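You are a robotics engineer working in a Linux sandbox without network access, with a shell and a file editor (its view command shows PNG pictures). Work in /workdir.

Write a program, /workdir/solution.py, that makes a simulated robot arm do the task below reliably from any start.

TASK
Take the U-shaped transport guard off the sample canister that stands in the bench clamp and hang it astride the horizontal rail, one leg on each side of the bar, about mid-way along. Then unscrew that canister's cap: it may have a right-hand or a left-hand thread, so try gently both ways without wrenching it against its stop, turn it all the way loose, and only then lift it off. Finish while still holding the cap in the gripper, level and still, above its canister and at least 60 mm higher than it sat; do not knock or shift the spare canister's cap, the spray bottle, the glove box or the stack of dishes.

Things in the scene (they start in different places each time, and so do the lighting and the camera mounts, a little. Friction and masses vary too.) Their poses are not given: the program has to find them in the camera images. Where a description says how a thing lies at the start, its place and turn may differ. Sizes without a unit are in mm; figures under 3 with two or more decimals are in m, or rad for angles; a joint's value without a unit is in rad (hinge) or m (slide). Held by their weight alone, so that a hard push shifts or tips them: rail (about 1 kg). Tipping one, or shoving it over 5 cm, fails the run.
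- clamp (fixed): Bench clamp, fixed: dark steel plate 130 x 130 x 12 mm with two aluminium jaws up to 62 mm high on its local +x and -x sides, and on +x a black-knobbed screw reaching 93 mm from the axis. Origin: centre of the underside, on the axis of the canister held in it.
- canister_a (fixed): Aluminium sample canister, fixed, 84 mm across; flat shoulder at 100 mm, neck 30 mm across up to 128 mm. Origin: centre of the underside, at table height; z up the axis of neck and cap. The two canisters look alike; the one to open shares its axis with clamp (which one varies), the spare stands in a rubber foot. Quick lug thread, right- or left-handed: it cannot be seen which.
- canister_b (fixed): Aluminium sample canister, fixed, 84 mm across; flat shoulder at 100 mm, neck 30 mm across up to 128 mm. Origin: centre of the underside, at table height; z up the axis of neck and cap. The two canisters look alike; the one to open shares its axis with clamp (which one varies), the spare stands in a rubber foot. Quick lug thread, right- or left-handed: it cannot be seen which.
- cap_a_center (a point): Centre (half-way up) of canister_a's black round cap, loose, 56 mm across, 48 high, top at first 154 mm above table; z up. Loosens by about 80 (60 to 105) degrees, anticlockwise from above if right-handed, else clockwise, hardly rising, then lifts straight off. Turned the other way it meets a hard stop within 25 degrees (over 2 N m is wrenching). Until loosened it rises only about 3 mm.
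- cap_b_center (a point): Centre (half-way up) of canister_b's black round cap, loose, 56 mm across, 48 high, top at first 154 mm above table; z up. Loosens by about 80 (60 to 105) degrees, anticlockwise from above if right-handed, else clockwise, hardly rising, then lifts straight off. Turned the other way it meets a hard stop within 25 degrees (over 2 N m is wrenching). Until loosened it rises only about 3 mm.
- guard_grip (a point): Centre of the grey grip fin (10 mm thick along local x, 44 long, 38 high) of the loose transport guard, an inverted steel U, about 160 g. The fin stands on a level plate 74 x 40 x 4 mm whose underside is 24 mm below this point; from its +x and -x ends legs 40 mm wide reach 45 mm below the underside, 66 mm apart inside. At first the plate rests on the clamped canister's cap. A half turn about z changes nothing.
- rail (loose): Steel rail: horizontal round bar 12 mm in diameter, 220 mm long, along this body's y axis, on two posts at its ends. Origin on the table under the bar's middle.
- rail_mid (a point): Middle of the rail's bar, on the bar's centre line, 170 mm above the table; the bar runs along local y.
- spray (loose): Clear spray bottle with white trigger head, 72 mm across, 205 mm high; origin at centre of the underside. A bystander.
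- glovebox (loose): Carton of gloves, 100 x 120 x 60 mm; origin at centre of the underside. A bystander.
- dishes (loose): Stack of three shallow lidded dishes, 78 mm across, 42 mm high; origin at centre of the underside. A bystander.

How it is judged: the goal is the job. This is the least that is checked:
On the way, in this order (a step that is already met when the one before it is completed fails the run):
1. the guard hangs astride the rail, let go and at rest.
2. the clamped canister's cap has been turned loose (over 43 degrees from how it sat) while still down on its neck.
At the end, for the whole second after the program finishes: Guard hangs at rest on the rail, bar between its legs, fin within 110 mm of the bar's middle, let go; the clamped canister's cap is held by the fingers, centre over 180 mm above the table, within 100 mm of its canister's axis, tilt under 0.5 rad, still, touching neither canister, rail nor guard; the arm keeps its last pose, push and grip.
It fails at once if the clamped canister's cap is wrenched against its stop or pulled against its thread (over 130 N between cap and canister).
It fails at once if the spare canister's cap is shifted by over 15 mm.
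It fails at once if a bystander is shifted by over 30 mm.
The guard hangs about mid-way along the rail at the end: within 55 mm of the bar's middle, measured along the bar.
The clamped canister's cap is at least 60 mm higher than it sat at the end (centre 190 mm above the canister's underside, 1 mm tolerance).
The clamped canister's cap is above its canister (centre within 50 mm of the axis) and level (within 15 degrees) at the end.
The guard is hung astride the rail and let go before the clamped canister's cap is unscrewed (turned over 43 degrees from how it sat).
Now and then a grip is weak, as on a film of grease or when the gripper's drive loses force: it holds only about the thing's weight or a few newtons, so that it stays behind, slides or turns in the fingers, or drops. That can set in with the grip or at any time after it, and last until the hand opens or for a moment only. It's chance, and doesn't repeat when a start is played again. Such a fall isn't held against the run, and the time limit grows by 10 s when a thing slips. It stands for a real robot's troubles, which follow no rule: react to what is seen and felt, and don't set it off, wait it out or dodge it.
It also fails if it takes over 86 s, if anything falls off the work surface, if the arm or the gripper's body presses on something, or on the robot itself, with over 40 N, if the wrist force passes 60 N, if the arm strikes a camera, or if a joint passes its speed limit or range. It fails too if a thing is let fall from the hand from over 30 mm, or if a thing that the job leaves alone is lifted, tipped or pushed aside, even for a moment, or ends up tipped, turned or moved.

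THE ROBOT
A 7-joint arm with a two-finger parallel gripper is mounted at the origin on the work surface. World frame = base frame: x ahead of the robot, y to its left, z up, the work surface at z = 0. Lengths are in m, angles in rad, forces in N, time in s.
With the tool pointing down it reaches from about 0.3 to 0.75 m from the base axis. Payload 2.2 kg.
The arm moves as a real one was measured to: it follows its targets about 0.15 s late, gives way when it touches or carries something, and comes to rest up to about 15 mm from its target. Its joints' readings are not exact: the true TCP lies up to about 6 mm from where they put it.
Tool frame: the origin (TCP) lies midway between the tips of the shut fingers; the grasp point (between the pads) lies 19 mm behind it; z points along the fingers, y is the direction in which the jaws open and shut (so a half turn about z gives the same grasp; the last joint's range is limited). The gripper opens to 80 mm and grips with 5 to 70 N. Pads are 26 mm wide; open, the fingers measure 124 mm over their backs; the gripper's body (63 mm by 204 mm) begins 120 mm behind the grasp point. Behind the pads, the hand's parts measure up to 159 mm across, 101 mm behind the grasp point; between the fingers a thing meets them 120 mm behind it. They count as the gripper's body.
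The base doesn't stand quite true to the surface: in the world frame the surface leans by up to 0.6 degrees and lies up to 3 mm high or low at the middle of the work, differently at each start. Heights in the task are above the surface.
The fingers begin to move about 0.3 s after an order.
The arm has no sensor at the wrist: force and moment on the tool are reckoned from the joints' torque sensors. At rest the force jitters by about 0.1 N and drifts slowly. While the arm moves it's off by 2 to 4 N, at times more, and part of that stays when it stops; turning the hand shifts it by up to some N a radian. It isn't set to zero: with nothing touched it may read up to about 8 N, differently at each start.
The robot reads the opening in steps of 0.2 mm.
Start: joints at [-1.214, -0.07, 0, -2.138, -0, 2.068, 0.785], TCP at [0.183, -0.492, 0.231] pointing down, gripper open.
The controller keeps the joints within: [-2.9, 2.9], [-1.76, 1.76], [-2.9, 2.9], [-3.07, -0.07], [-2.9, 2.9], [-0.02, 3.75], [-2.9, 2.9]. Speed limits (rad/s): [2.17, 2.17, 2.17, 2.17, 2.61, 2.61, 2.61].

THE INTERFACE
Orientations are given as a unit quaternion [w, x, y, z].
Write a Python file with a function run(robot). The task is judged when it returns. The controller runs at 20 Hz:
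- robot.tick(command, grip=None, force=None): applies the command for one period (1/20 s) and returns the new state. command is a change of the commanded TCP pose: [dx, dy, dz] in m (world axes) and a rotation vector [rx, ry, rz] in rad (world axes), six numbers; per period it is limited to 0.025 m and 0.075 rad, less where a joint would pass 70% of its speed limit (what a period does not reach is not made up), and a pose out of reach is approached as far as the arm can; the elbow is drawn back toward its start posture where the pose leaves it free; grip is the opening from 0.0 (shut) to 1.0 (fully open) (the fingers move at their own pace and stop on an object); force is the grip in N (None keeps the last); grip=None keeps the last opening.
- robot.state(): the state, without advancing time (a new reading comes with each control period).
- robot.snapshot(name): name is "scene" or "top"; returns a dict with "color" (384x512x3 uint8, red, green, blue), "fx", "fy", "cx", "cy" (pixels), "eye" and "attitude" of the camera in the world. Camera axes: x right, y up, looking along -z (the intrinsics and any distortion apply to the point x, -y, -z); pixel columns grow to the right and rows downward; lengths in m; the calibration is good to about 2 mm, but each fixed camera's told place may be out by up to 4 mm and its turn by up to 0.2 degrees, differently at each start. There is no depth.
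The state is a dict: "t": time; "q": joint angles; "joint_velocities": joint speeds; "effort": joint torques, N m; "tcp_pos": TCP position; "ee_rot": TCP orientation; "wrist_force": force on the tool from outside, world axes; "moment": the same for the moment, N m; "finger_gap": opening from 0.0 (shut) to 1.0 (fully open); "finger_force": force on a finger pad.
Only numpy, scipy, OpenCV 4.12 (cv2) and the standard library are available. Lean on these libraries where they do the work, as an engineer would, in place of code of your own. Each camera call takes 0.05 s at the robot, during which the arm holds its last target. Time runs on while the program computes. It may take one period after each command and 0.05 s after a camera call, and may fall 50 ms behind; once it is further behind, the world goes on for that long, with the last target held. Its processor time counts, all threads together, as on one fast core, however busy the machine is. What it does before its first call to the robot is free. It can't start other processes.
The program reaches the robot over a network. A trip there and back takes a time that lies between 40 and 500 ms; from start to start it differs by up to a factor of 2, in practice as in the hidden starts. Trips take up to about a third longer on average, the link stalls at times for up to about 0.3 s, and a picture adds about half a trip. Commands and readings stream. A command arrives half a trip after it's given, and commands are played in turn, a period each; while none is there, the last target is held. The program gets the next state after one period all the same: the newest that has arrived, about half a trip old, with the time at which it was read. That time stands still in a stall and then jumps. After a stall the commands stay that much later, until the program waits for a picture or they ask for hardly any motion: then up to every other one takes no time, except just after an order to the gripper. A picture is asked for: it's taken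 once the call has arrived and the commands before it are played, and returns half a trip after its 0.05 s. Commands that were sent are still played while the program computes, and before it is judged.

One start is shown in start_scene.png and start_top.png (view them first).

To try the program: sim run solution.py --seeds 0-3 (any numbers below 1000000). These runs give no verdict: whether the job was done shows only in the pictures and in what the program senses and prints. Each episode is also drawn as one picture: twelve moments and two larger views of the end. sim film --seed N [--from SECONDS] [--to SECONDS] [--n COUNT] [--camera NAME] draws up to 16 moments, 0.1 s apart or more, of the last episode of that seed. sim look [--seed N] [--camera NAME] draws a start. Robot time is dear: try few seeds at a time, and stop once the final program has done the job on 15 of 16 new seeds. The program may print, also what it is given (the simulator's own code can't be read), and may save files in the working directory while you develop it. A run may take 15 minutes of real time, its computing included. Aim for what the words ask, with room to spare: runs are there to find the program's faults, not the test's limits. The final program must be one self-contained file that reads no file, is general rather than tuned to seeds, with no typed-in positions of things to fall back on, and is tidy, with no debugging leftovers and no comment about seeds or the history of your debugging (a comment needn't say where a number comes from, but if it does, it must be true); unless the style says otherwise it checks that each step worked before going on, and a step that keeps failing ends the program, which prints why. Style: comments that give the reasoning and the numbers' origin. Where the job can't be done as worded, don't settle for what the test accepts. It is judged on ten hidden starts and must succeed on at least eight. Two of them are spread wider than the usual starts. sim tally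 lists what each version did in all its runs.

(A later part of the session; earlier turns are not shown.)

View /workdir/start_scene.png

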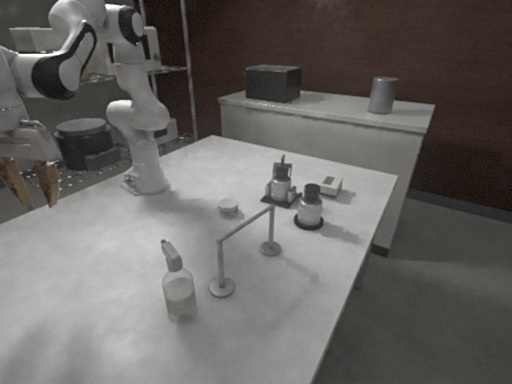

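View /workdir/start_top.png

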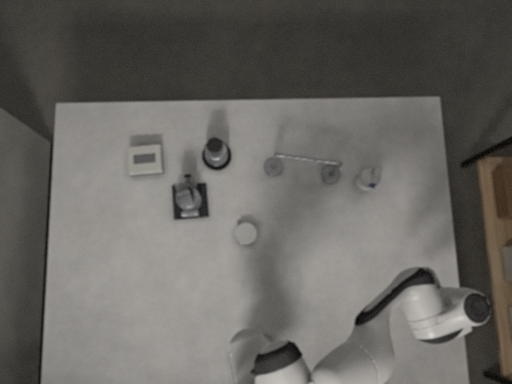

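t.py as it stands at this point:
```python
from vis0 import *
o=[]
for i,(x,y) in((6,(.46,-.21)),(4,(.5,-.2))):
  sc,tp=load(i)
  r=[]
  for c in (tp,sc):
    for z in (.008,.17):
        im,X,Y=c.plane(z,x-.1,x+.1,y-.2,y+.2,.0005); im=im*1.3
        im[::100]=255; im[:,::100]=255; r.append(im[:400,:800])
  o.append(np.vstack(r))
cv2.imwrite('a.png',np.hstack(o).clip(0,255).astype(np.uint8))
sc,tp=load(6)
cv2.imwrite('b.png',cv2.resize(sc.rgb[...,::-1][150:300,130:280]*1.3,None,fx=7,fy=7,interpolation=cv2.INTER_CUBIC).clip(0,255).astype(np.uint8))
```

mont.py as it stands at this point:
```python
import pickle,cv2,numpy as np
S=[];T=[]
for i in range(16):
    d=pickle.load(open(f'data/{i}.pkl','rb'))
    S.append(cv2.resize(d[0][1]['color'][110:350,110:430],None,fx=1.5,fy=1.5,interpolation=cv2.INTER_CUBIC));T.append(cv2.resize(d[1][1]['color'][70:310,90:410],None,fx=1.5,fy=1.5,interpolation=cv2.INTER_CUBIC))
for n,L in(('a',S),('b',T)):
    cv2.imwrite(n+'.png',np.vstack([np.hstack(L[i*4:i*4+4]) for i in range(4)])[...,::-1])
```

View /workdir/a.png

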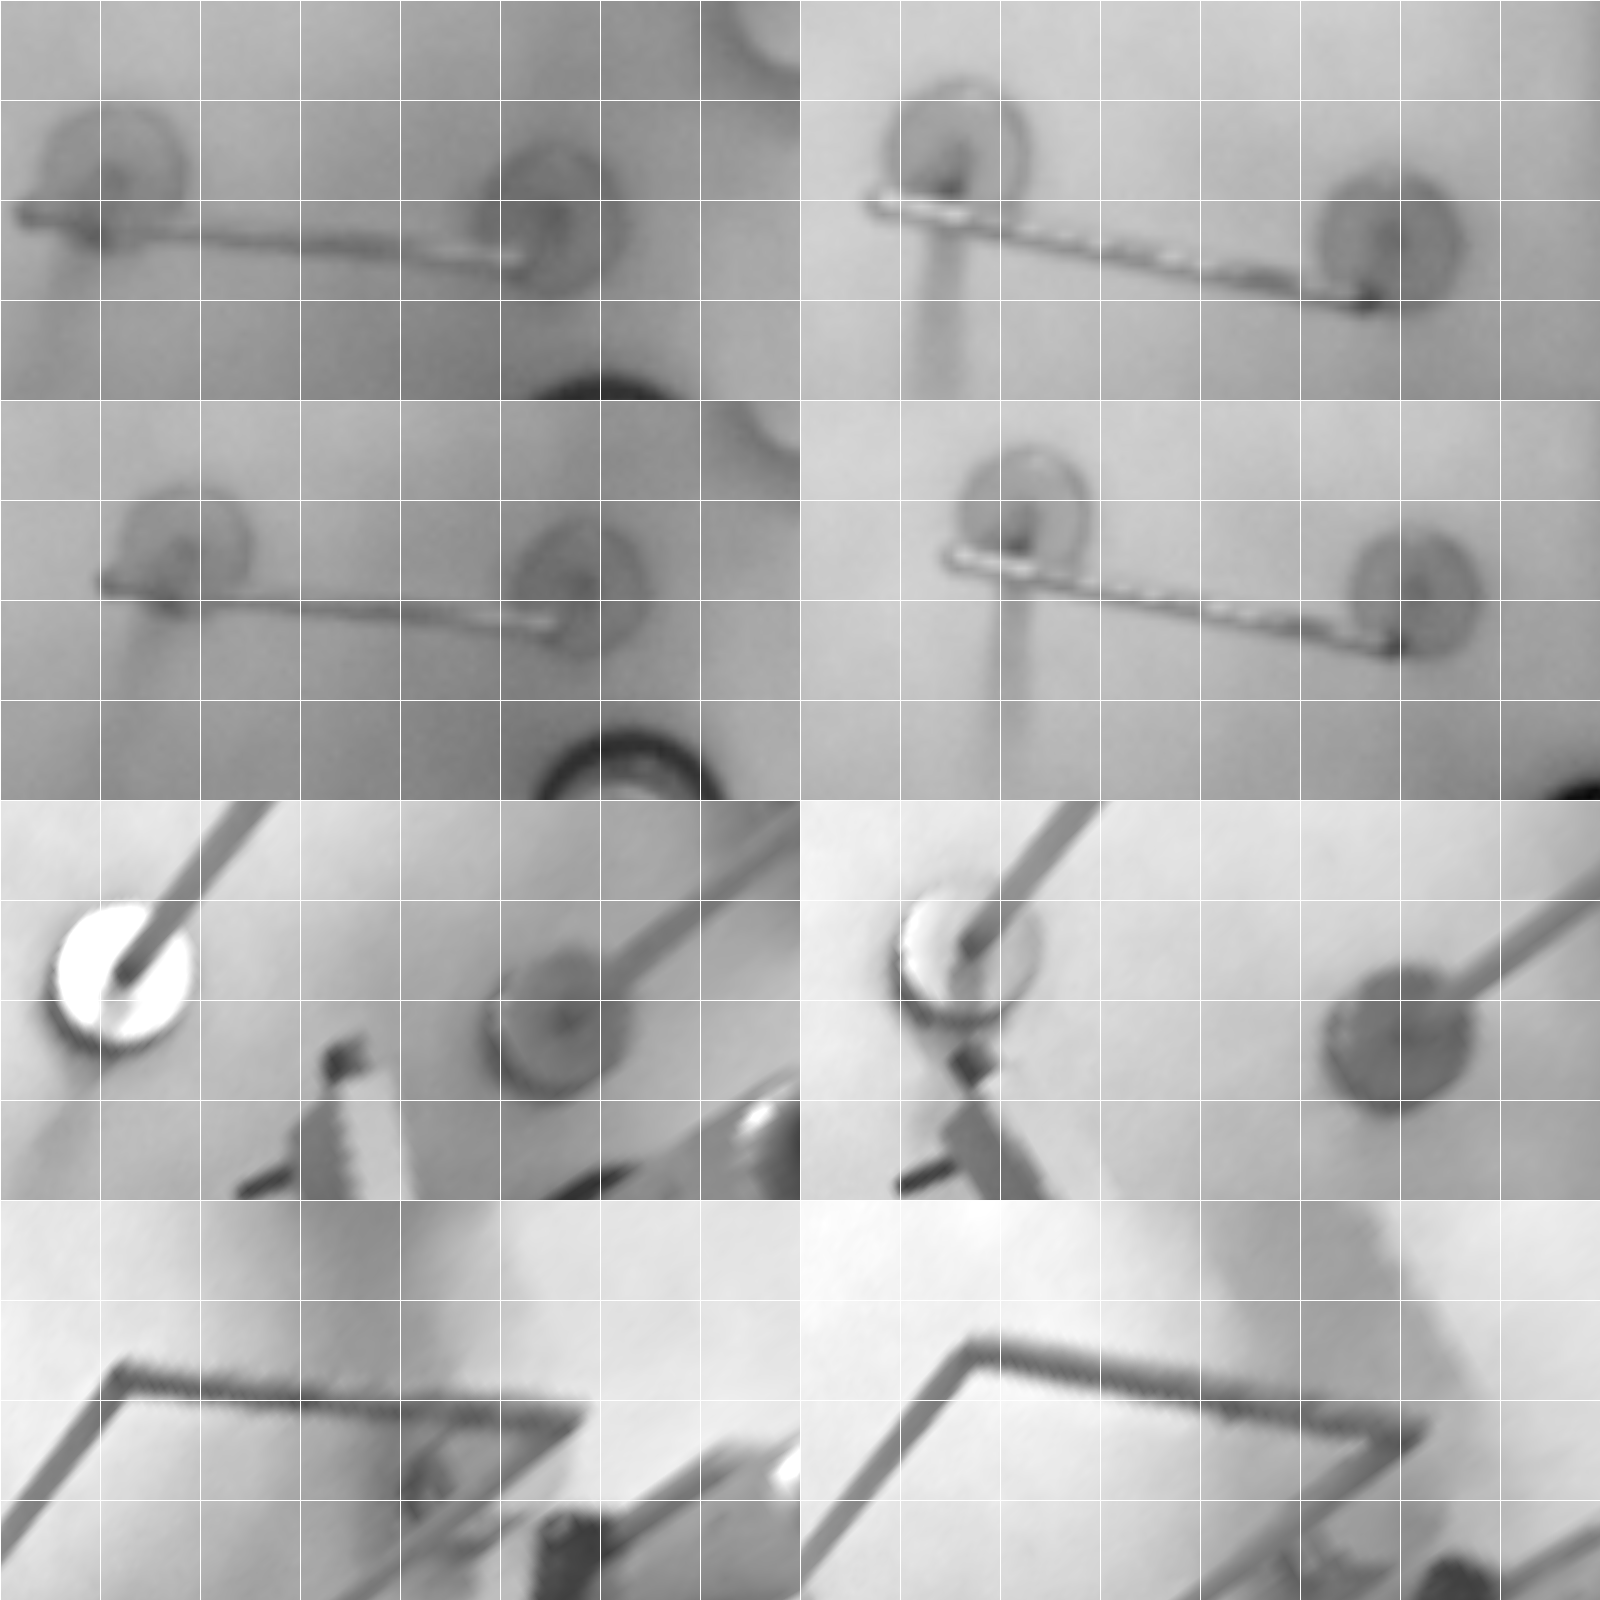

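```bash
cd /workdir; cat > vision.py <<'E'
import cv2
import numpy as np
from scipy.spatial.transform import Rotation as Rot

cv2.setNumThreads(1)

# ---- Sizes from the task description (m) ----
CAP_RADIUS, CAP_HEIGHT, CAP_TOP = 0.028, 0.048, 0.154
BAR_RADIUS, BAR_HALF, BAR_HEIGHT = 0.006, 0.110, 0.170
FIN_ABOVE_PLATE = 0.024     # centre of the fin over the underside of the guard's plate
LEG_LENGTH = 0.045
# ---- Sizes the task does not give, read off the camera pictures ----
FOOT_RADIUS, FOOT_HEIGHT, POST_RADIUS = 0.035, 0.008, 0.007

UP = np.array([0.0, 0.0, 1.0])


def about_z(angle):
    return Rot.from_rotvec(angle * UP)


def wrap(angle, period=2 * np.pi):
    return (angle + period / 2) % period - period / 2


# ======================================================================== shapes
# A shape is a list of convex solids; a solid is a list of facets; a facet is a list
# of corners and stands for a patch of about even brightness.

def box(centre, size):
    signs = np.array([(x, y, z) for x in (-1, 1) for y in (-1, 1) for z in (-1, 1)])
    corners = np.asarray(centre) + signs * np.asarray(size) / 2
    return [corners[signs[:, axis] == side] for axis in range(3) for side in (-1, 1)]


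def ring(centre, radius, axis=2):
    angles = np.linspace(0, 2 * np.pi, 24, endpoint=False)
    points = np.column_stack([np.cos(angles), np.sin(angles), 0 * angles]) * radius
    return np.roll(points, axis - 2, axis=1) + centre


def rod(start, end, radius, axis=2):
    """A thin cylinder, seen as one patch."""
    return [np.vstack([ring(start, radius, axis), ring(end, radius, axis)])]


def drum(bottom, top, radius, x=0.0, y=0.0):
    """An upright cylinder: its side and its two ends."""
    ends = [ring((x, y, bottom), radius), ring((x, y, top), radius)]
    return [np.vstack(ends)] + ends


def place(shape, position, rotation):
    matrix = rotation.as_matrix()
    return [[facet @ matrix.T + position for facet in solid] for solid in shape]


CLAMP = [box((0, 0, 0.006), (0.130, 0.130, 0.012)),
         box((0.049, 0, 0.037), (0.014, 0.060, 0.050)),
         box((-0.049, 0, 0.037), (0.014, 0.060, 0.050))]
CANISTER = [drum(0.012, 0.100, 0.042)]
CAP = [drum(-CAP_HEIGHT / 2, CAP_HEIGHT / 2, CAP_RADIUS)]
# Origin: the middle of the plate's underside.
GUARD = [box((0.035, 0, -LEG_LENGTH / 2), (0.004, 0.040, LEG_LENGTH)),
         box((-0.035, 0, -LEG_LENGTH / 2), (0.004, 0.040, LEG_LENGTH)),
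         box((0, 0, 0.002), (0.074, 0.040, 0.004)),
         box((0, 0, FIN_ABOVE_PLATE), (0.010, 0.044, 0.038))]
# Origin: the middle of the bar.
RAIL_FEET = [drum(-BAR_HEIGHT, FOOT_HEIGHT - BAR_HEIGHT, FOOT_RADIUS, y=y) for y in (-BAR_HALF, BAR_HALF)]
RAIL_POSTS = [rod((0, y, FOOT_HEIGHT - BAR_HEIGHT), (0, y, 0), POST_RADIUS) for y in (-BAR_HALF, BAR_HALF)]
RAIL_BAR = [rod((0, -BAR_HALF - 0.003, 0), (0, BAR_HALF + 0.003, 0), BAR_RADIUS, axis=1)]


# ======================================================================== seeing

def band_pass(image, blur):
    """Keeps edges; drops the slow shading of the table and its soft shadows."""
    return cv2.GaussianBlur(image, (0, 0), blur) - cv2.GaussianBlur(image, (13, 13), np.hypot(blur, 2.0))


class View:
    """One camera's picture, with its geometry."""
    SUBPIXELS = 4

    def __init__(self, shots):
        shot = shots[0]
        self.eye = np.asarray(shot["eye"], float)
        self.axes = Rot.from_quat(shot["attitude"], scalar_first=True).as_matrix() @ np.diag([1.0, -1, -1])
        self.focal = np.array([shot["fx"], shot["fy"]])
        self.centre = np.array([shot["cx"], shot["cy"]])
        self.colour = np.mean([s["color"] for s in shots], axis=0, dtype=np.float32)
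        grey = self.colour.mean(axis=2)
        # Glints on the metal are clipped, or they would outweigh the real edges.
        table = np.median(self.on_plane(grey, 0.0))
        self.tone = np.log(np.minimum(grey / table, 1.25) + 0.25)
        self.edges = band_pass(self.tone, 0.5)

    def project(self, points):
        local = (np.asarray(points) - self.eye) @ self.axes
        return local[..., :2] / local[..., 2:] * self.focal + self.centre

    def ray(self, pixel):
        ray = self.axes @ np.append((pixel - self.centre) / self.focal, 1.0)
        return ray / np.linalg.norm(ray)

    def at_height(self, pixel, z):
        ray = self.ray(pixel)
        return self.eye + ray * (z - self.eye[2]) / ray[2]

    def on_plane(self, image, z):
        """The image as it falls on the level plane at height z, on GRID."""
        pixels = self.project(GRID + z * UP).astype(np.float32)
        return cv2.remap(image, pixels, None, cv2.INTER_LINEAR, borderMode=cv2.BORDER_REPLICATE)

    def draw(self, layers):
        """How much of each pixel each facet covers. Later layers hide earlier ones."""
        outlines = []
        for layer in layers:
            middles = [np.vstack(solid).mean(axis=0) for solid in layer]
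            for i in np.argsort([-np.linalg.norm(m - self.eye) for m in middles]):
                for facet in layer[i]:
                    middle = facet.mean(axis=0)
                    if (middle - middles[i]) @ (self.eye - middle) > -1e-9:
                        outlines.append(self.project(facet))
        corners = np.vstack(outlines)
        origin = np.floor(corners.min(axis=0)).astype(int) - 5
        w, h = np.ceil(corners.max(axis=0)).astype(int) + 6 - origin
        n = self.SUBPIXELS
        labels = np.zeros((h * n, w * n), np.uint8)
        for label, outline in enumerate(outlines, 1):
            fine = np.round(((outline - origin + 0.5) * n - 0.5) * 16).astype(np.int32)
            cv2.fillConvexPoly(labels, cv2.convexHull(fine), label, shift=4)
        rows, cols = np.nonzero(labels)
        count = len(outlines)
        cells = ((rows // n) * w + cols // n) * count + labels[rows, cols] - 1
        cover = np.bincount(cells, minlength=h * w * count).reshape(h, w, count)
        return cover.astype(np.float32) / n ** 2, origin

    def match(self, layers, reach):
        """Slides a drawing up to `reach` pixels over the picture; returns (score, shift).

        The metal mirrors its surroundings, so no facet's brightness is assumed: the score
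        is the edge energy explained when each facet takes the brightness that fits best.
        """
        cover, origin = self.draw(layers)
        basis = band_pass(cover, 1.0).reshape(cover.shape)
        rows, cols = np.nonzero(np.abs(basis).max(axis=2) > 0.02)
        basis = basis[rows, cols]
        gram = basis.T @ basis + 0.05 * np.eye(basis.shape[1])    # slivers get no free say
        basis = (basis @ np.linalg.inv(np.linalg.cholesky(gram)).T).astype(np.float32)
        steps = np.arange(-reach - 1, reach + 2)
        width = self.edges.shape[1]
        pixels = (rows + origin[1]) * width + cols + origin[0]
        shifts = (steps[:, None] * width + steps).ravel()
        fit = self.edges.take(shifts[:, None] + pixels, mode="clip") @ basis
        # The correlations are smooth, so they can be interpolated to an eighth of a pixel.
        fit = fit.reshape(len(steps), len(steps), -1)
        row, col = np.unravel_index((fit[1:-1, 1:-1] ** 2).sum(axis=2).argmax(), (2 * reach + 1,) * 2)
        near = np.mgrid[-6:7, -6:7].astype(np.float32) / 8
        rows, cols = near[0] + row + 1, near[1] + col + 1
        score = sum(cv2.remap(fit[..., k], cols, rows, cv2.INTER_CUBIC, borderMode=cv2.BORDER_REPLICATE) ** 2
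                    for k in range(fit.shape[2]))
        best = np.unravel_index(score.argmax(), score.shape)
        return float(score[best]), np.array([cols[best], rows[best]]) + steps[0]


# The part of the table that the arm can reach, in 4 mm cells.
CELL = 0.004
GRID = np.stack(np.meshgrid(np.arange(0.20, 0.84, CELL), np.arange(-0.56, 0.56, CELL), [0.0],
                            indexing="ij"), axis=-1)[:, :, 0]


def grid_filter(image, kernel_of, yaw, size):
    """Correlates a GRID image with a kernel given in a frame turned by yaw."""
    x, y = np.mgrid[-size:size + 1, -size:size + 1] * CELL
    c, s = np.cos(yaw), np.sin(yaw)
    kernel = kernel_of(c * x + s * y, c * y - s * x).astype(np.float32)
    return cv2.filter2D(image, -1, kernel, borderType=cv2.BORDER_REPLICATE)


def grid_peak(maps, yaws):
    maps = np.array(maps)
    k, i, j = np.unravel_index(maps.argmax(), maps.shape)
    return GRID[i, j].copy(), yaws[k], float(maps[k, i, j])


def fit_pose(views, model, anchors, yaws, reach):
    """Best of `yaws` for model(anchor, yaw) over all views, and the anchor's pixel in each.

    Each view slides on its own, since each camera has its own mounting error.
    """
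    def attempt(yaw):
        return [view.match(model(anchor, yaw), reach) for view, anchor in zip(views, anchors)]

    scores = np.array([sum(score for score, _ in attempt(yaw)) for yaw in yaws])
    k = int(np.clip(scores.argmax(), 1, len(yaws) - 2))
    yaw = yaws[scores.argmax()]
    if k == scores.argmax():
        before, peak, after = scores[k - 1:k + 2]
        yaw += (yaws[1] - yaws[0]) * (after - before) / (2 * (2 * peak - before - after) + 1e-9)
    pixels = [view.project(anchor) + shift for view, anchor, (_, shift) in zip(views, anchors, attempt(yaw))]
    return yaw, pixels, scores


def triangulate(views, pixels, height):
    """The point nearest to all rays and to its expected height, each weighted by its error."""
    rows, values = [UP / 0.002], [height / 0.002]
    for view, pixel in zip(views, pixels):
        ray = view.ray(pixel)
        distance = np.linalg.norm(view.at_height(pixel, height) - view.eye)
        across = (np.eye(3) - np.outer(ray, ray)) / np.hypot(0.002, 0.0017 * distance)
        rows += list(across)
        values += list(across @ view.eye)
    return np.linalg.lstsq(np.array(rows), np.array(values), rcond=None)[0]


def spot_clamp(top):
    """The clamp's plate is the one dark 130 mm square; the spare's foot is round and smaller."""
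    def kernel(x, y):
        square = np.maximum(abs(x), abs(y))
        inside = (square < 0.063) & (np.hypot(x, y) > 0.060)
        outside = (square > 0.068) & (square < 0.080)
        return outside / outside.sum() - inside / inside.sum()

    plane = top.on_plane(top.tone, 0.012)
    yaws = np.radians(np.arange(-45, 45, 6))
    return grid_peak([grid_filter(plane, kernel, yaw, 28) for yaw in yaws], yaws)


def spot_rail(scene, top):
    """Looks for a thin line at the bar's height in both views, with a post and a foot at each end."""
    def edge_strength(view, z, cap):
        """Edge strength across each direction; the cap keeps bold things from winning."""
        plane = view.on_plane(cv2.GaussianBlur(view.tone, (0, 0), 0.6), z)
        gradient = [cv2.Sobel(plane, -1, 0, 1) / 8, cv2.Sobel(plane, -1, 1, 0) / 8]
        scale = 1 / (np.hypot(*gradient) + cap)
        gx, gy = gradient[0] * scale, gradient[1] * scale
        return lambda a: abs(gx * np.cos(a) + gy * np.sin(a)) - abs(gy * np.cos(a) - gx * np.sin(a))

    def moved(image, offset):
        matrix = np.array([[1, 0, -offset[1] / CELL], [0, 1, -offset[0] / CELL]])
        return cv2.warpAffine(image, matrix, image.shape[::-1])

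    def tolerant(image):
        return cv2.dilate(image, np.ones((3, 3)))     # the cameras disagree by a cell or so

    rim = edge_strength(top, FOOT_HEIGHT, 0.01)
    angles = np.linspace(0, 2 * np.pi, 24, endpoint=False)
    foot = np.mean([moved(rim(a), FOOT_RADIUS * np.array([np.cos(a), np.sin(a)])) for a in angles], axis=0)
    sideways = [abs(cv2.Sobel(scene.tone, -1, 1, 0) / 8), abs(cv2.Sobel(scene.tone, -1, 0, 1) / 8)]
    upright = cv2.blur((sideways[0] - sideways[1]) / (np.hypot(*sideways) + 0.02), (5, 1))
    post = np.mean([scene.on_plane(upright, z) for z in np.arange(0.02, 0.165, 0.015)], axis=0)
    end = np.sqrt(np.maximum(tolerant(foot), 0.01) * np.maximum(tolerant(post), 0.01))

    def strip(x, y):
        inside = (abs(x) < 0.009) & (abs(y) < BAR_HALF - 0.01)
        return inside / inside.sum()

    bars = [edge_strength(view, BAR_HEIGHT, 0.01) for view in (scene, top)]
    yaws = np.radians(np.arange(-90, 90, 4))
    maps = []
    for yaw in yaws:
        half = BAR_HALF * np.array([-np.sin(yaw), np.cos(yaw)])
        score = moved(end, half) + moved(end, -half)
        for bar in bars:
            score += 0.5 * grid_filter(bar(yaw), strip, yaw, 26)
        maps.append(score / 3)
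    return grid_peak(maps, yaws)


def rail_model(middle, yaw):
    return [place(shape, middle, about_z(yaw)) for shape in (RAIL_FEET, RAIL_POSTS, RAIL_BAR)]


def canister_model(cap_top, clamp_yaw, guard_yaw=None):
    base = cap_top - CAP_TOP * UP
    clamp = place(CLAMP, base, about_z(clamp_yaw))
    cap = place(CAP, cap_top - CAP_HEIGHT / 2 * UP, Rot.identity())
    layers = [clamp[:1], clamp[1:] + place(CANISTER, base, Rot.identity())]
    if guard_yaw is None:
        return layers + [cap]
    guard = place(GUARD, cap_top, about_z(guard_yaw))
    return layers + [cap + guard[:2], guard[2:3], guard[3:]]
E
cat > t.py <<'E'
import pickle,time,sys
from vision import *
def load(i):
    d=pickle.load(open(f'data/{i}.pkl','rb'))
    return View([x for n,x in d if n=='scene']),View([x for n,x in d if n=='top'])
def overlay(v,layers,pix,size,zoom):
    cover,o=v.draw(layers); c=np.round(pix).astype(int)-size//2
    im=cv2.getRectSubPix(v.colour,(size,size),tuple((c+(size-1)/2).astype(float))); im=im/np.percentile(im,95)*220
    im=cv2.resize(im,None,fx=zoom,fy=zoom,interpolation=cv2.INTER_CUBIC).clip(0,255).astype(np.uint8)[...,::-1].copy()
    lab=np.zeros(im.shape[:2],np.uint8); k=0
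    for layer in layers:
        middles=[np.vstack(s).mean(0) for s in layer]
        for i in np.argsort([-np.linalg.norm(m-v.eye) for m in middles]):
            for f in layer[i]:
                m=f.mean(0)
                if (m-middles[i])@(v.eye-m)>-1e-9:
                    k+=1; cv2.fillConvexPoly(lab,cv2.convexHull(np.round((v.project(f)-c+.5)*zoom-.5).astype(np.int32)),k)
    e=(lab!=np.roll(lab,1,0))|(lab!=np.roll(lab,1,1)); im[e]=im[e]*.4+np.array([0,0,150])
    return im
if __name__=='__main__':
  A=[];B=[]
  for i in range(16):
    t0=time.process_time(); V=sc,tp=load(i)
    p,cy,s=spot_clamp(tp); r,ry,rs=spot_rail(sc,tp); t1=time.process_time()
    p=p+CAP_TOP*UP; r=r+BAR_HEIGHT*UP
    cy,px,_=fit_pose([tp],lambda a,y:canister_model(a,y)[:2],[p],cy+np.radians([-6,-3,0,3,6]),3)
    p=tp.at_height(px[0],CAP_TOP)
    ys=np.radians(np.arange(-90,91,10))
    gy,px,sc_=fit_pose(V,lambda a,y:canister_model(a,cy,y),[p,p],ys,4)
    an=[v.at_height(q,CAP_TOP) for v,q in zip(V,px)]
    g=[fit_pose([v],lambda a,y:canister_model(a,cy,y),[a_],gy+np.radians(np.arange(-15,16,5)),1)[0] for v,a_ in zip(V,an)]
    P=triangulate(V,px,CAP_TOP); t2=time.process_time()
    A.append(np.vstack([overlay(v,canister_model(a,cy,gy),v.project(a-.04*UP),60,4) for v,a in zip(V,an)]))
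    ry2,px,_=fit_pose(V,rail_model,[r,r],ry+np.radians([-4,-2,0,2,4]),5); t3=time.process_time()
    ar=[v.at_height(q,BAR_HEIGHT) for v,q in zip(V,px)]
    B.append(np.vstack([overlay(v,rail_model(a,ry2),v.project(a-.08*UP),120,2) for v,a in zip(V,ar)]))
    far=abs(wrap(ys-gy,np.pi))>.5
    print(i,'clamp %.2f'%s,P.round(4),((an[0]-an[1])[:2]*1e3).round(1),'yaw',np.degrees([cy,gy,*g]).round(0),'%.2f %.2f'%(sc_.max(),sc_[far].max()),'| rail %.2f'%rs,triangulate(V,px,.17).round(3),((ar[0]-ar[1])[:2]*1e3).round(1),np.degrees([ry,ry2]).round(1),np.round([t1-t0,t2-t1,t3-t2],2))
  for n,T in(('a',A),('b',B)): cv2.imwrite(n+'.png',np.vstack([np.hstack(T[:8]),np.hstack(T[8:])]))
E
OPENBLAS_NUM_THREADS=1 python3 t.py
```

```text
Traceback (most recent call last):
  File "/workdir/t.py", line 26, in <module>
    cy,px,_=fit_pose([tp],lambda a,y:canister_model(a,y)[:2],[p],cy+np.radians([-6,-3,0,3,6]),3)
            ~~~~~~~~^^^^^^^^^^^^^^^^^^^^^^^^^^^^^^^^^^^^^^^^^^^^^^^^^^^^^^^^^^^^^^^^^^^^^^^^^^^^
  File "/workdir/vision.py", line 195, in fit_pose
    scores = np.array([sum(score for score, _ in attempt(yaw)) for yaw in yaws])
                                                 ~~~~~~~^^^^^
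  File "/workdir/vision.py", line 193, in attempt
    return [view.match(model(anchor, yaw), reach) for view, anchor in zip(views, anchors)]
            ~~~~~~~~~~^^^^^^^^^^^^^^^^^^^^^^^^^^^
  File "/workdir/vision.py", line 161, in match
    score = sum(cv2.remap(fit[..., k], cols, rows, cv2.INTER_CUBIC, borderMode=cv2.BORDER_REPLICATE) ** 2
  File "/workdir/vision.py", line 161, in <genexpr>
    score = sum(cv2.remap(fit[..., k], cols, rows, cv2.INTER_CUBIC, borderMode=cv2.BORDER_REPLICATE) ** 2
                ~~~~~~~~~^^^^^^^^^^^^^^^^^^^^^^^^^^^^^^^^^^^^^^^^^^^^^^^^^^^^^^^^^^^^^^^^^^^^^^^^^^^
cv2.error: OpenCV(4.12.0) /io/opencv/modules/imgproc/src/imgwarp.cpp:1821: error: (-215:Assertion failed) ((map1.type() == CV_32FC2 || map1.type() == CV_16SC2) && map2.empty()) || (map1.type() == CV_32FC1 && map2.type() == CV_32FC1) in function 'remap'
```

```bash
cd /workdir; sed -i 's/rows, cols = near\[0\] + row + 1, near\[1\] + col + 1/rows, cols = near[0] + int(row) + 1, near[1] + int(col) + 1/' vision.py; OPENBLAS_NUM_THREADS=1 python3 t.py
```

View /workdir/a.png

View /workdir/b.png

```text
0 clamp 0.51 [0.4963 0.0742 0.1562] [-11.9  11.7] yaw [-28. -34. -33. -37.] 25.58 22.21 | rail 0.46 [ 0.441 -0.183  0.172] [-10.3   5. ] [6.  8.2] [1.91 0.2  0.04]
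1 clamp 0.39 [ 0.4803 -0.2559  0.1524] [  4.2 -10.1] yaw [25.  0. -0. -2.] 36.82 25.92 | rail 0.65 [0.545 0.304 0.169] [  4.  -15.4] [-2.  -3.4] [1.94 0.25 0.03]
2 clamp 0.52 [0.4782 0.2734 0.1546] [-6.3  1.8] yaw [-22.  -1.  -3.  -1.] 23.95 21.82 | rail 0.53 [ 0.496 -0.065  0.17 ] [-1.2 -4.1] [-14.  -15.6] [2.14 0.27 0.05]
3 clamp 0.49 [0.4597 0.1809 0.1525] [11.6 -6.9] yaw [-21. -22. -25. -27.] 19.86 19.24 | rail 0.50 [ 0.595 -0.25   0.17 ] [0.7 2.9] [-10.   -7.5] [1.93 0.18 0.04]
4 clamp 0.49 [0.5189 0.1645 0.1555] [-7.  10.5] yaw [-24. -15. -12. -22.] 18.12 14.88 | rail 0.53 [ 0.502 -0.211  0.172] [-8.1  9.1] [-14.  -11.4] [1.68 0.18 0.04]
5 clamp 0.59 [ 0.5469 -0.2448  0.1517] [  9.5 -10.4] yaw [-12. -56. -53. -49.] 23.25 21.43 | rail 0.55 [0.516 0.333 0.17 ] [-1.  -0.3] [-14.  -15.6] [1.67 0.21 0.03]
6 clamp 0.45 [0.429  0.1234 0.1545] [-0.9  5.2] yaw [ -7. -20. -20. -19.] 17.03 14.27 | rail 0.43 [ 0.464 -0.242  0.171] [-4.5  7.6] [-6.  -6.5] [1.62 0.17 0.04]
7 clamp 0.55 [ 0.5121 -0.2686  0.1533] [ 4.3 -1.8] yaw [-15. -33. -34. -32.] 22.02 18.94 | rail 0.54 [0.491 0.354 0.171] [ 0.  12.3] [10.  11.1] [2.41 0.38 0.05]
8 clamp 0.58 [0.5115 0.2967 0.153 ] [ 9.8 -4.2] yaw [16. -4. -0. -4.] 23.10 20.89 | rail 0.46 [ 0.581 -0.31   0.169] [10.1 -2.6] [-6.  -4.1] [1.76 0.18 0.04]
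9 clamp 0.45 [ 0.4804 -0.2406  0.1541] [-3.  -2.5] yaw [16. 25. 26. 23.] 25.91 20.92 | rail 0.56 [0.591 0.25  0.172] [-10.8  10. ] [14.  14.1] [1.68 0.21 0.03]
10 clamp 0.40 [0.4927 0.2361 0.1544] [-0.1  4.4] yaw [-20. -38. -36. -40.] 13.49 11.47 | rail 0.53 [ 0.589 -0.153  0.171] [2.2 6.1] [10.  12.6] [1.82 0.3  0.05]
11 clamp 0.50 [0.4563 0.2413 0.1524] [  6.4 -13. ] yaw [-27. -43. -46. -41.] 24.16 22.94 | rail 0.51 [ 0.424 -0.201  0.168] [ 6.7 -7.4] [-14.  -12.5] [1.61 0.18 0.04]
12 clamp 0.47 [ 0.4283 -0.1172  0.1526] [ 5.4 -8.3] yaw [-18. -11. -12.  -9.] 28.52 25.41 | rail 0.47 [0.481 0.319 0.168] [  8.1 -15.8] [-14.  -13.2] [1.6  0.19 0.03]
13 clamp 0.42 [ 0.4373 -0.2112  0.1544] [-4.9 -1.1] yaw [-14. -12. -15. -14.] 20.70 17.64 | rail 0.46 [0.523 0.347 0.172] [-10.5  13.6] [-18. -18.] [1.63 0.21 0.03]
14 clamp 0.40 [ 0.5049 -0.3016  0.1548] [-3.6  3.2] yaw [20. 37. 37. 40.] 15.59 13.44 | rail 0.57 [0.436 0.258 0.17 ] [ 1.2 -2.7] [6.  7.5] [1.68 0.23 0.03]
15 clamp 0.34 [0.4574 0.175  0.1524] [  7.9 -12.3] yaw [-25. -12. -15.  -9.] 21.23 18.38 | rail 0.42 [ 0.413 -0.187  0.168] [ 10.9 -10.8] [-6.  -4.9] [1.66 0.19 0.04]
```

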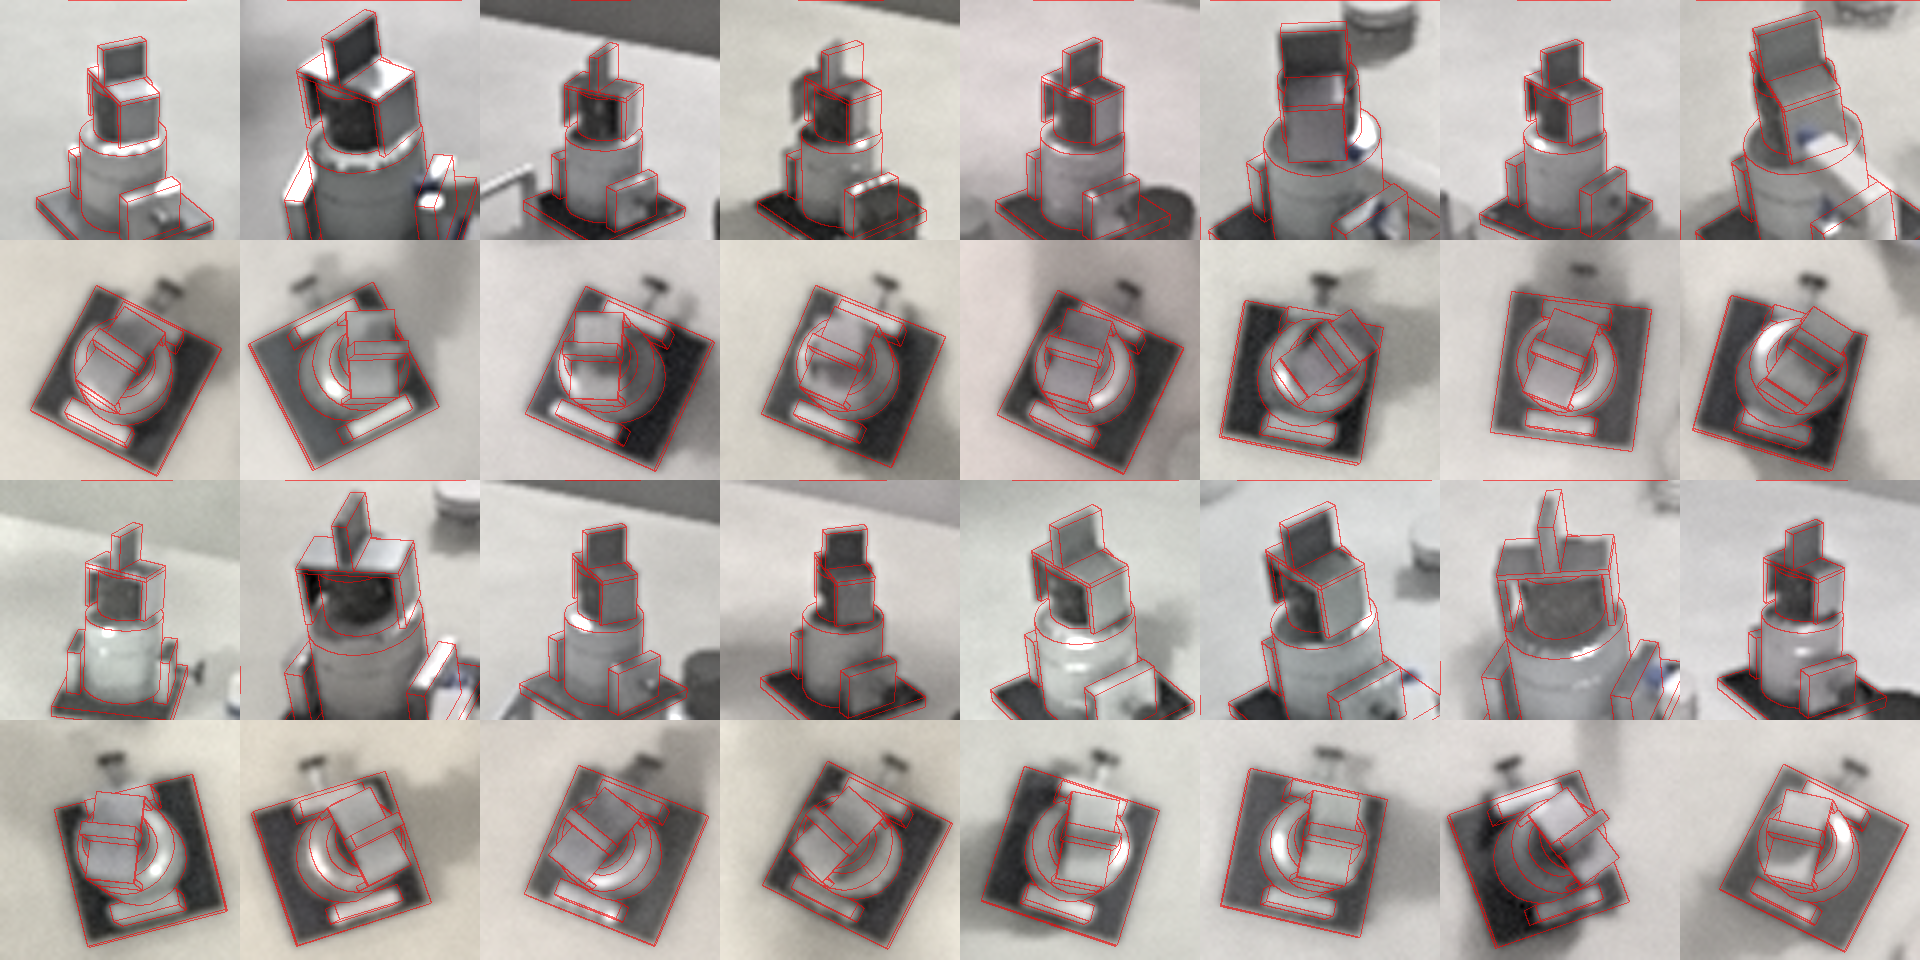

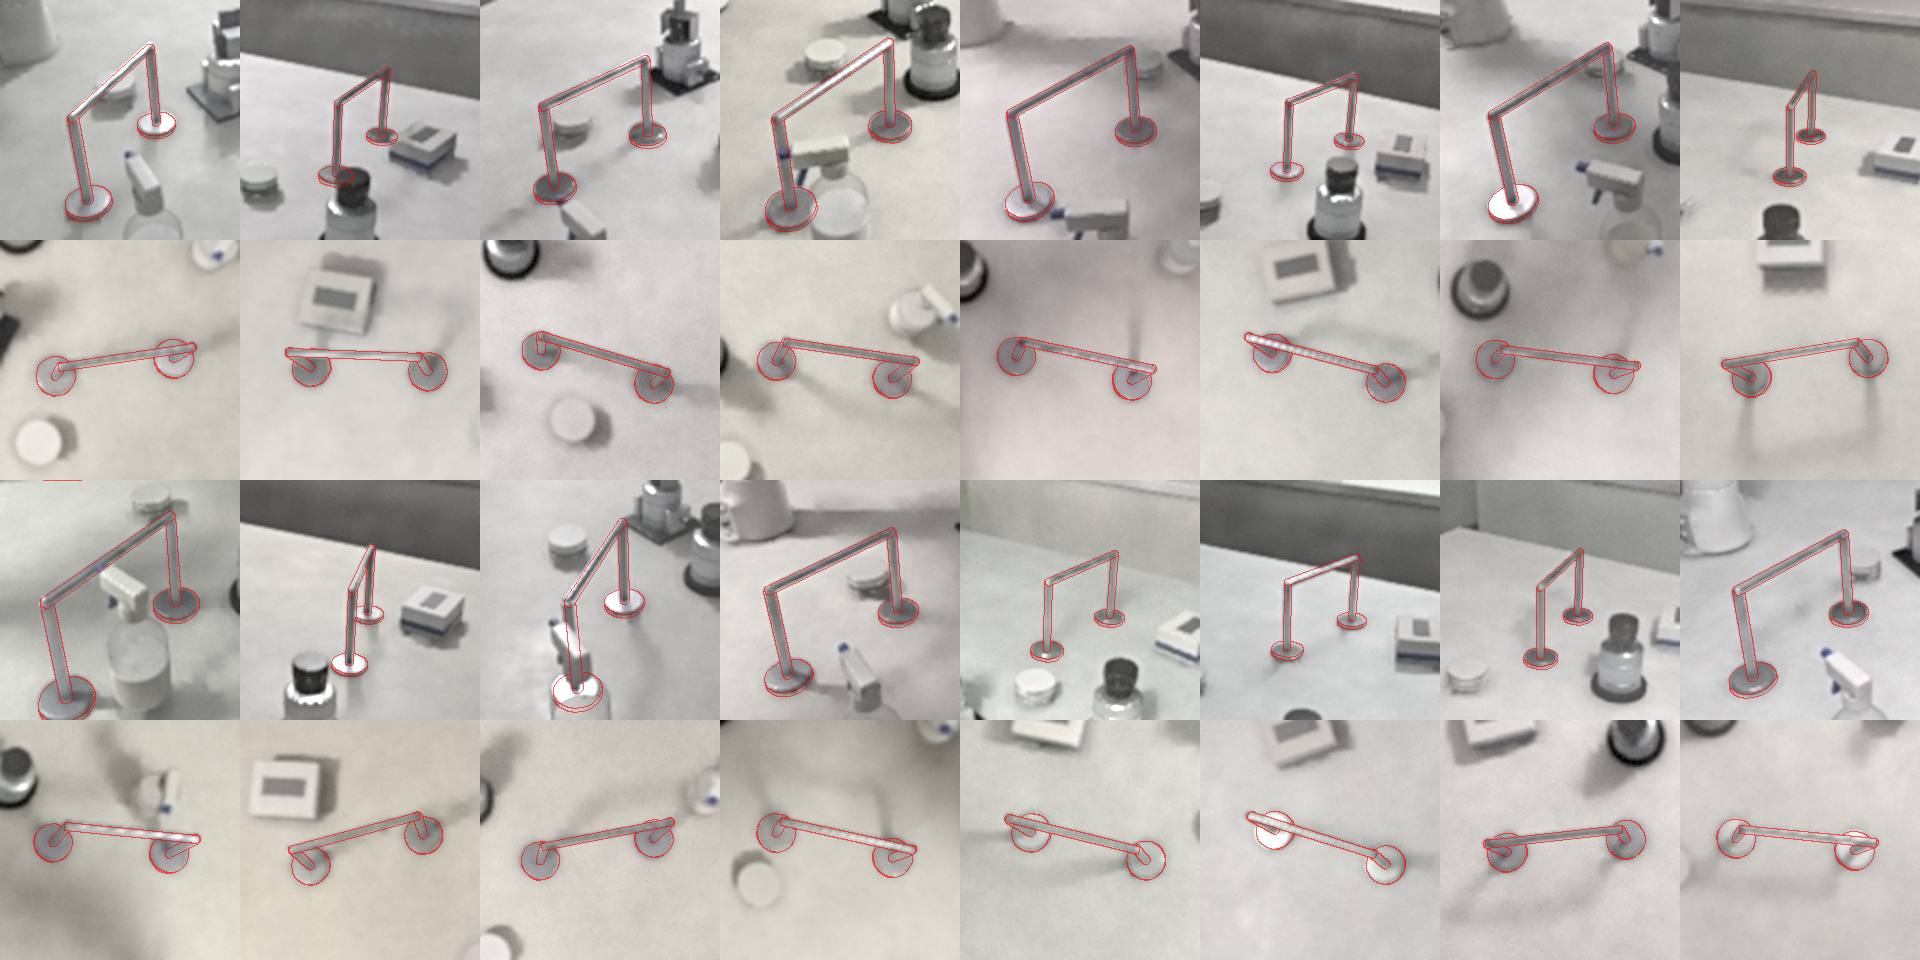

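```bash
cd /workdir; python3 - <<'E'
s=open('vision.py').read()
s=s.replace('''    def draw(self, layers):
        """How much of each pixel each facet covers. Later layers hide earlier ones."""
        outlines = []
        for layer in layers:
            middles = [np.vstack(solid).mean(axis=0) for solid in layer]
            for i in np.argsort([-np.linalg.norm(m - self.eye) for m in middles]):
                for facet in layer[i]:
                    middle = facet.mean(axis=0)
                    if (middle - middles[i]) @ (self.eye - middle) > -1e-9:
                        outlines.append(self.project(facet))
        corners = np.vstack(outlines)
''','''    def outlines(self, layers):
        """The facets that face the camera, in pixels, ordered so that later ones hide earlier ones."""
        outlines = []
        for layer in layers:
            middles = [np.vstack(solid).mean(axis=0) for solid in layer]
            for i in np.argsort([-np.linalg.norm(m - self.eye) for m in middles]):
                for facet in layer[i]:
                    middle = facet.mean(axis=0)
                    if (middle - middles[i]) @ (self.eye - middle) > -1e-9:
                        outlines.append(self.project(facet))
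        return outlines

    def draw(self, layers, backdrop=()):
        """How much of each pixel each facet covers, in a window just around `layers`."""
        outlines = self.outlines(layers)
        corners = np.vstack(outlines)
        outlines = self.outlines(backdrop) + outlines
''')
s=s.replace("def match(self, layers, reach):","def match(self, layers, reach, backdrop=()):").replace("self.draw(layers)\n","self.draw(layers, backdrop)\n")
s=s.replace("def fit_pose(views, model, anchors, yaws, reach):","def fit_pose(views, model, anchors, yaws, reach, backdrop=lambda anchor: ()):").replace("view.match(model(anchor, yaw), reach) for view, anchor in zip(views, anchors)]","view.match(model(anchor, yaw), reach, backdrop(anchor)) for view, anchor in zip(views, anchors)]")
s=s.replace("self.edges = band_pass(self.tone, 0.5)","self.edges = np.arcsinh(band_pass(self.tone, 0.5) / 0.05)     # bold edges count for less")
s=s[:s.index("def canister_model")]+'''def clamp_model(cap_top, yaw):
    base = cap_top - CAP_TOP * UP
    clamp = place(CLAMP, base, about_z(yaw))
    return [clamp[:1], clamp[1:] + place(CANISTER, base, Rot.identity())]


def cap_model(cap_top, yaw=0.0):
    return [place(CAP, cap_top - CAP_HEIGHT / 2 * UP, Rot.identity())]


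def guard_model(origin, yaw, between_legs=()):
    guard = place(GUARD, origin, about_z(yaw))
    return [guard[:2] + list(between_legs), guard[2:3], guard[3:]]


def capped_guard_model(cap_top, yaw):
    return guard_model(cap_top, yaw, cap_model(cap_top)[0])
'''
open('vision.py','w').write(s)
s=open('t.py').read()
s=s.replace("lambda a,y:canister_model(a,y)[:2]","clamp_model").replace("lambda a,y:canister_model(a,cy,y),[p,p],ys,4","capped_guard_model,[p,p],ys,5,lambda a:clamp_model(a,cy)").replace("lambda a,y:canister_model(a,cy,y),[a_],gy+np.radians(np.arange(-15,16,5)),1","capped_guard_model,[a_],gy+np.radians(np.arange(-15,16,5)),1,lambda a:clamp_model(a,cy)").replace("canister_model(a,cy,gy)","capped_guard_model(a,gy)").replace("print(i,'clamp","print(i,((an[1]-p)[:2]*1e3).round(1),'clamp")
open('t.py','w').write(s)
E
OPENBLAS_NUM_THREADS=1 python3 t.py;  OPENBLAS_NUM_THREADS=1 python3 -m cProfile -s tottime t.py | grep -A10 tottime
```

View /workdir/a.png

```text
0 [-1.3 -0.8] clamp 0.51 [0.4958 0.0748 0.1566] [-13.1  14.8] yaw [-27. -35. -32. -41.] 2675.35 2102.75 | rail 0.46 [ 0.441 -0.183  0.172] [-10.7   4.8] [6.  8.1] [2.3  0.13 0.03]
1 [-1.7  1.4] clamp 0.39 [ 0.4798 -0.2552  0.1527] [ 2.7 -9. ] yaw [ 25.   0.  -0. -10.] 2861.57 1727.66 | rail 0.65 [0.545 0.305 0.168] [  4.  -15.8] [-2.  -3.4] [1.65 0.14 0.03]
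2 [ 0.4 -0.4] clamp 0.52 [0.4769 0.2709 0.1537] [ -7.2 -10.7] yaw [-22.  47.  43.  41.] 1542.60 1528.91 | rail 0.53 [ 0.496 -0.065  0.17 ] [-1.6 -4.3] [-14.  -15.6] [1.67 0.12 0.03]
3 [ 1.3 -1.2] clamp 0.49 [0.4499 0.1726 0.1518] [ -2.1 -27.4] yaw [-20. -37. -46. -45.] 1599.81 1575.77 | rail 0.50 [ 0.595 -0.25   0.17 ] [1.4 1.9] [-10.   -7.5] [1.61 0.13 0.04]
4 [-0.9  0.4] clamp 0.49 [0.5191 0.1644 0.1556] [-7.4 10.5] yaw [-24. -20. -12. -27.] 1901.01 1449.73 | rail 0.53 [ 0.501 -0.211  0.172] [-8.   8.9] [-14.  -11.3] [1.6  0.13 0.04]
5 [-1.7  1.4] clamp 0.59 [ 0.5462 -0.2442  0.1517] [  9.3 -10.9] yaw [-12. -55. -56. -49.] 1997.23 1537.13 | rail 0.55 [0.516 0.333 0.17 ] [-1.4 -0.6] [-14.  -15.6] [1.62 0.14 0.03]
6 [-1.7  0.8] clamp 0.45 [0.4272 0.1231 0.1545] [-2.3  3.6] yaw [ -7. -24. -17. -39.] 1751.43 1389.33 | rail 0.43 [ 0.464 -0.242  0.171] [-3.6  7.5] [-6.  -6.3] [1.63 0.13 0.04]
7 [-2.2  1.7] clamp 0.55 [ 0.5126 -0.2689  0.153 ] [ 5.  -3.6] yaw [-16. -34. -31. -36.] 2023.95 1339.95 | rail 0.54 [0.491 0.354 0.171] [ 0.  11.9] [10.  11.2] [1.64 0.15 0.03]
8 [-1.7 -1.4] clamp 0.58 [0.5089 0.2948 0.1534] [ 5.7 -2.9] yaw [16. 45. 40. 48.] 1667.12 1663.13 | rail 0.46 [ 0.581 -0.31   0.169] [ 9.7 -2.6] [-6.  -4.1] [1.63 0.13 0.04]
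9 [0.5 0.8] clamp 0.45 [ 0.4781 -0.2375  0.1553] [-9.1  2.4] yaw [16. 27. 27. 25.] 2207.76 1320.21 | rail 0.56 [0.591 0.25  0.172] [-10.3   8.4] [14.  14.1] [1.64 0.14 0.03]
10 [ 1.3 -0.8] clamp 0.40 [0.4947 0.2343 0.1545] [-1.7  4.9] yaw [-20. -37. -37. -42.] 1589.37 1205.12 | rail 0.53 [ 0.588 -0.153  0.17 ] [2.3 5.1] [10.  12.1] [1.92 0.13 0.03]
11 [ 0.4 -0.8] clamp 0.50 [0.4566 0.2408 0.1525] [  6.  -12.8] yaw [-27. -43. -46. -42.] 2073.44 1685.40 | rail 0.51 [ 0.425 -0.202  0.169] [ 6.7 -5.7] [-14.  -12.5] [1.61 0.13 0.04]
12 [-1.3  1.3] clamp 0.47 [ 0.4265 -0.1182  0.1527] [  2.2 -10.1] yaw [-18. -10.  -9. -25.] 1772.82 1593.06 | rail 0.47 [0.481 0.319 0.168] [  8.1 -15.8] [-14.  -13.2] [1.64 0.14 0.03]
13 [-1.7  0.5] clamp 0.42 [ 0.4366 -0.2142  0.1535] [-3.  -7.3] yaw [-14. -14. -13. -21.] 1794.96 1299.37 | rail 0.46 [0.523 0.347 0.171] [-8.4  7.5] [-18.  -17.7] [1.6  0.14 0.03]
14 [1.3 0.8] clamp 0.40 [ 0.5053 -0.3033  0.1538] [-1.5 -3. ] yaw [20. 40. 40. 36.] 1495.61 1031.02 | rail 0.57 [0.436 0.258 0.17 ] [ 1.2 -2.7] [6.  7.5] [1.6  0.15 0.03]
15 [1.7 0.5] clamp 0.34 [0.4569 0.1761 0.1535] [ 2.6 -3.8] yaw [-26. -16. -12. -22.] 1545.34 1098.58 | rail 0.42 [ 0.412 -0.187  0.168] [ 11.1 -12. ] [-6. -5.] [1.63 0.13 0.04]
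   ncalls  tottime  percall  cumtime  percall filename:lineno(function)
     1680   24.173    0.014   24.173    0.014 {filter2D}
     1184    0.593    0.001    3.037    0.003 vision.py:145(match)
    26362    0.478    0.000    0.481    0.000 vision.py:98(project)
     1824    0.472    0.000    0.512    0.000 vision.py:244(<lambda>)
     1824    0.429    0.000    0.429    0.000 {warpAffine}
     1248    0.413    0.000    1.660    0.001 vision.py:127(draw)
    66720    0.397    0.000    0.397    0.000 {method 'reduce' of 'numpy.ufunc' objects}
       16    0.316    0.020   22.913    1.432 vision.py:236(spot_rail)
     2480    0.200    0.000    0.200    0.000 {GaussianBlur}
    59232    0.190    0.000    0.613    0.000 _methods.py:117(_mean)
```

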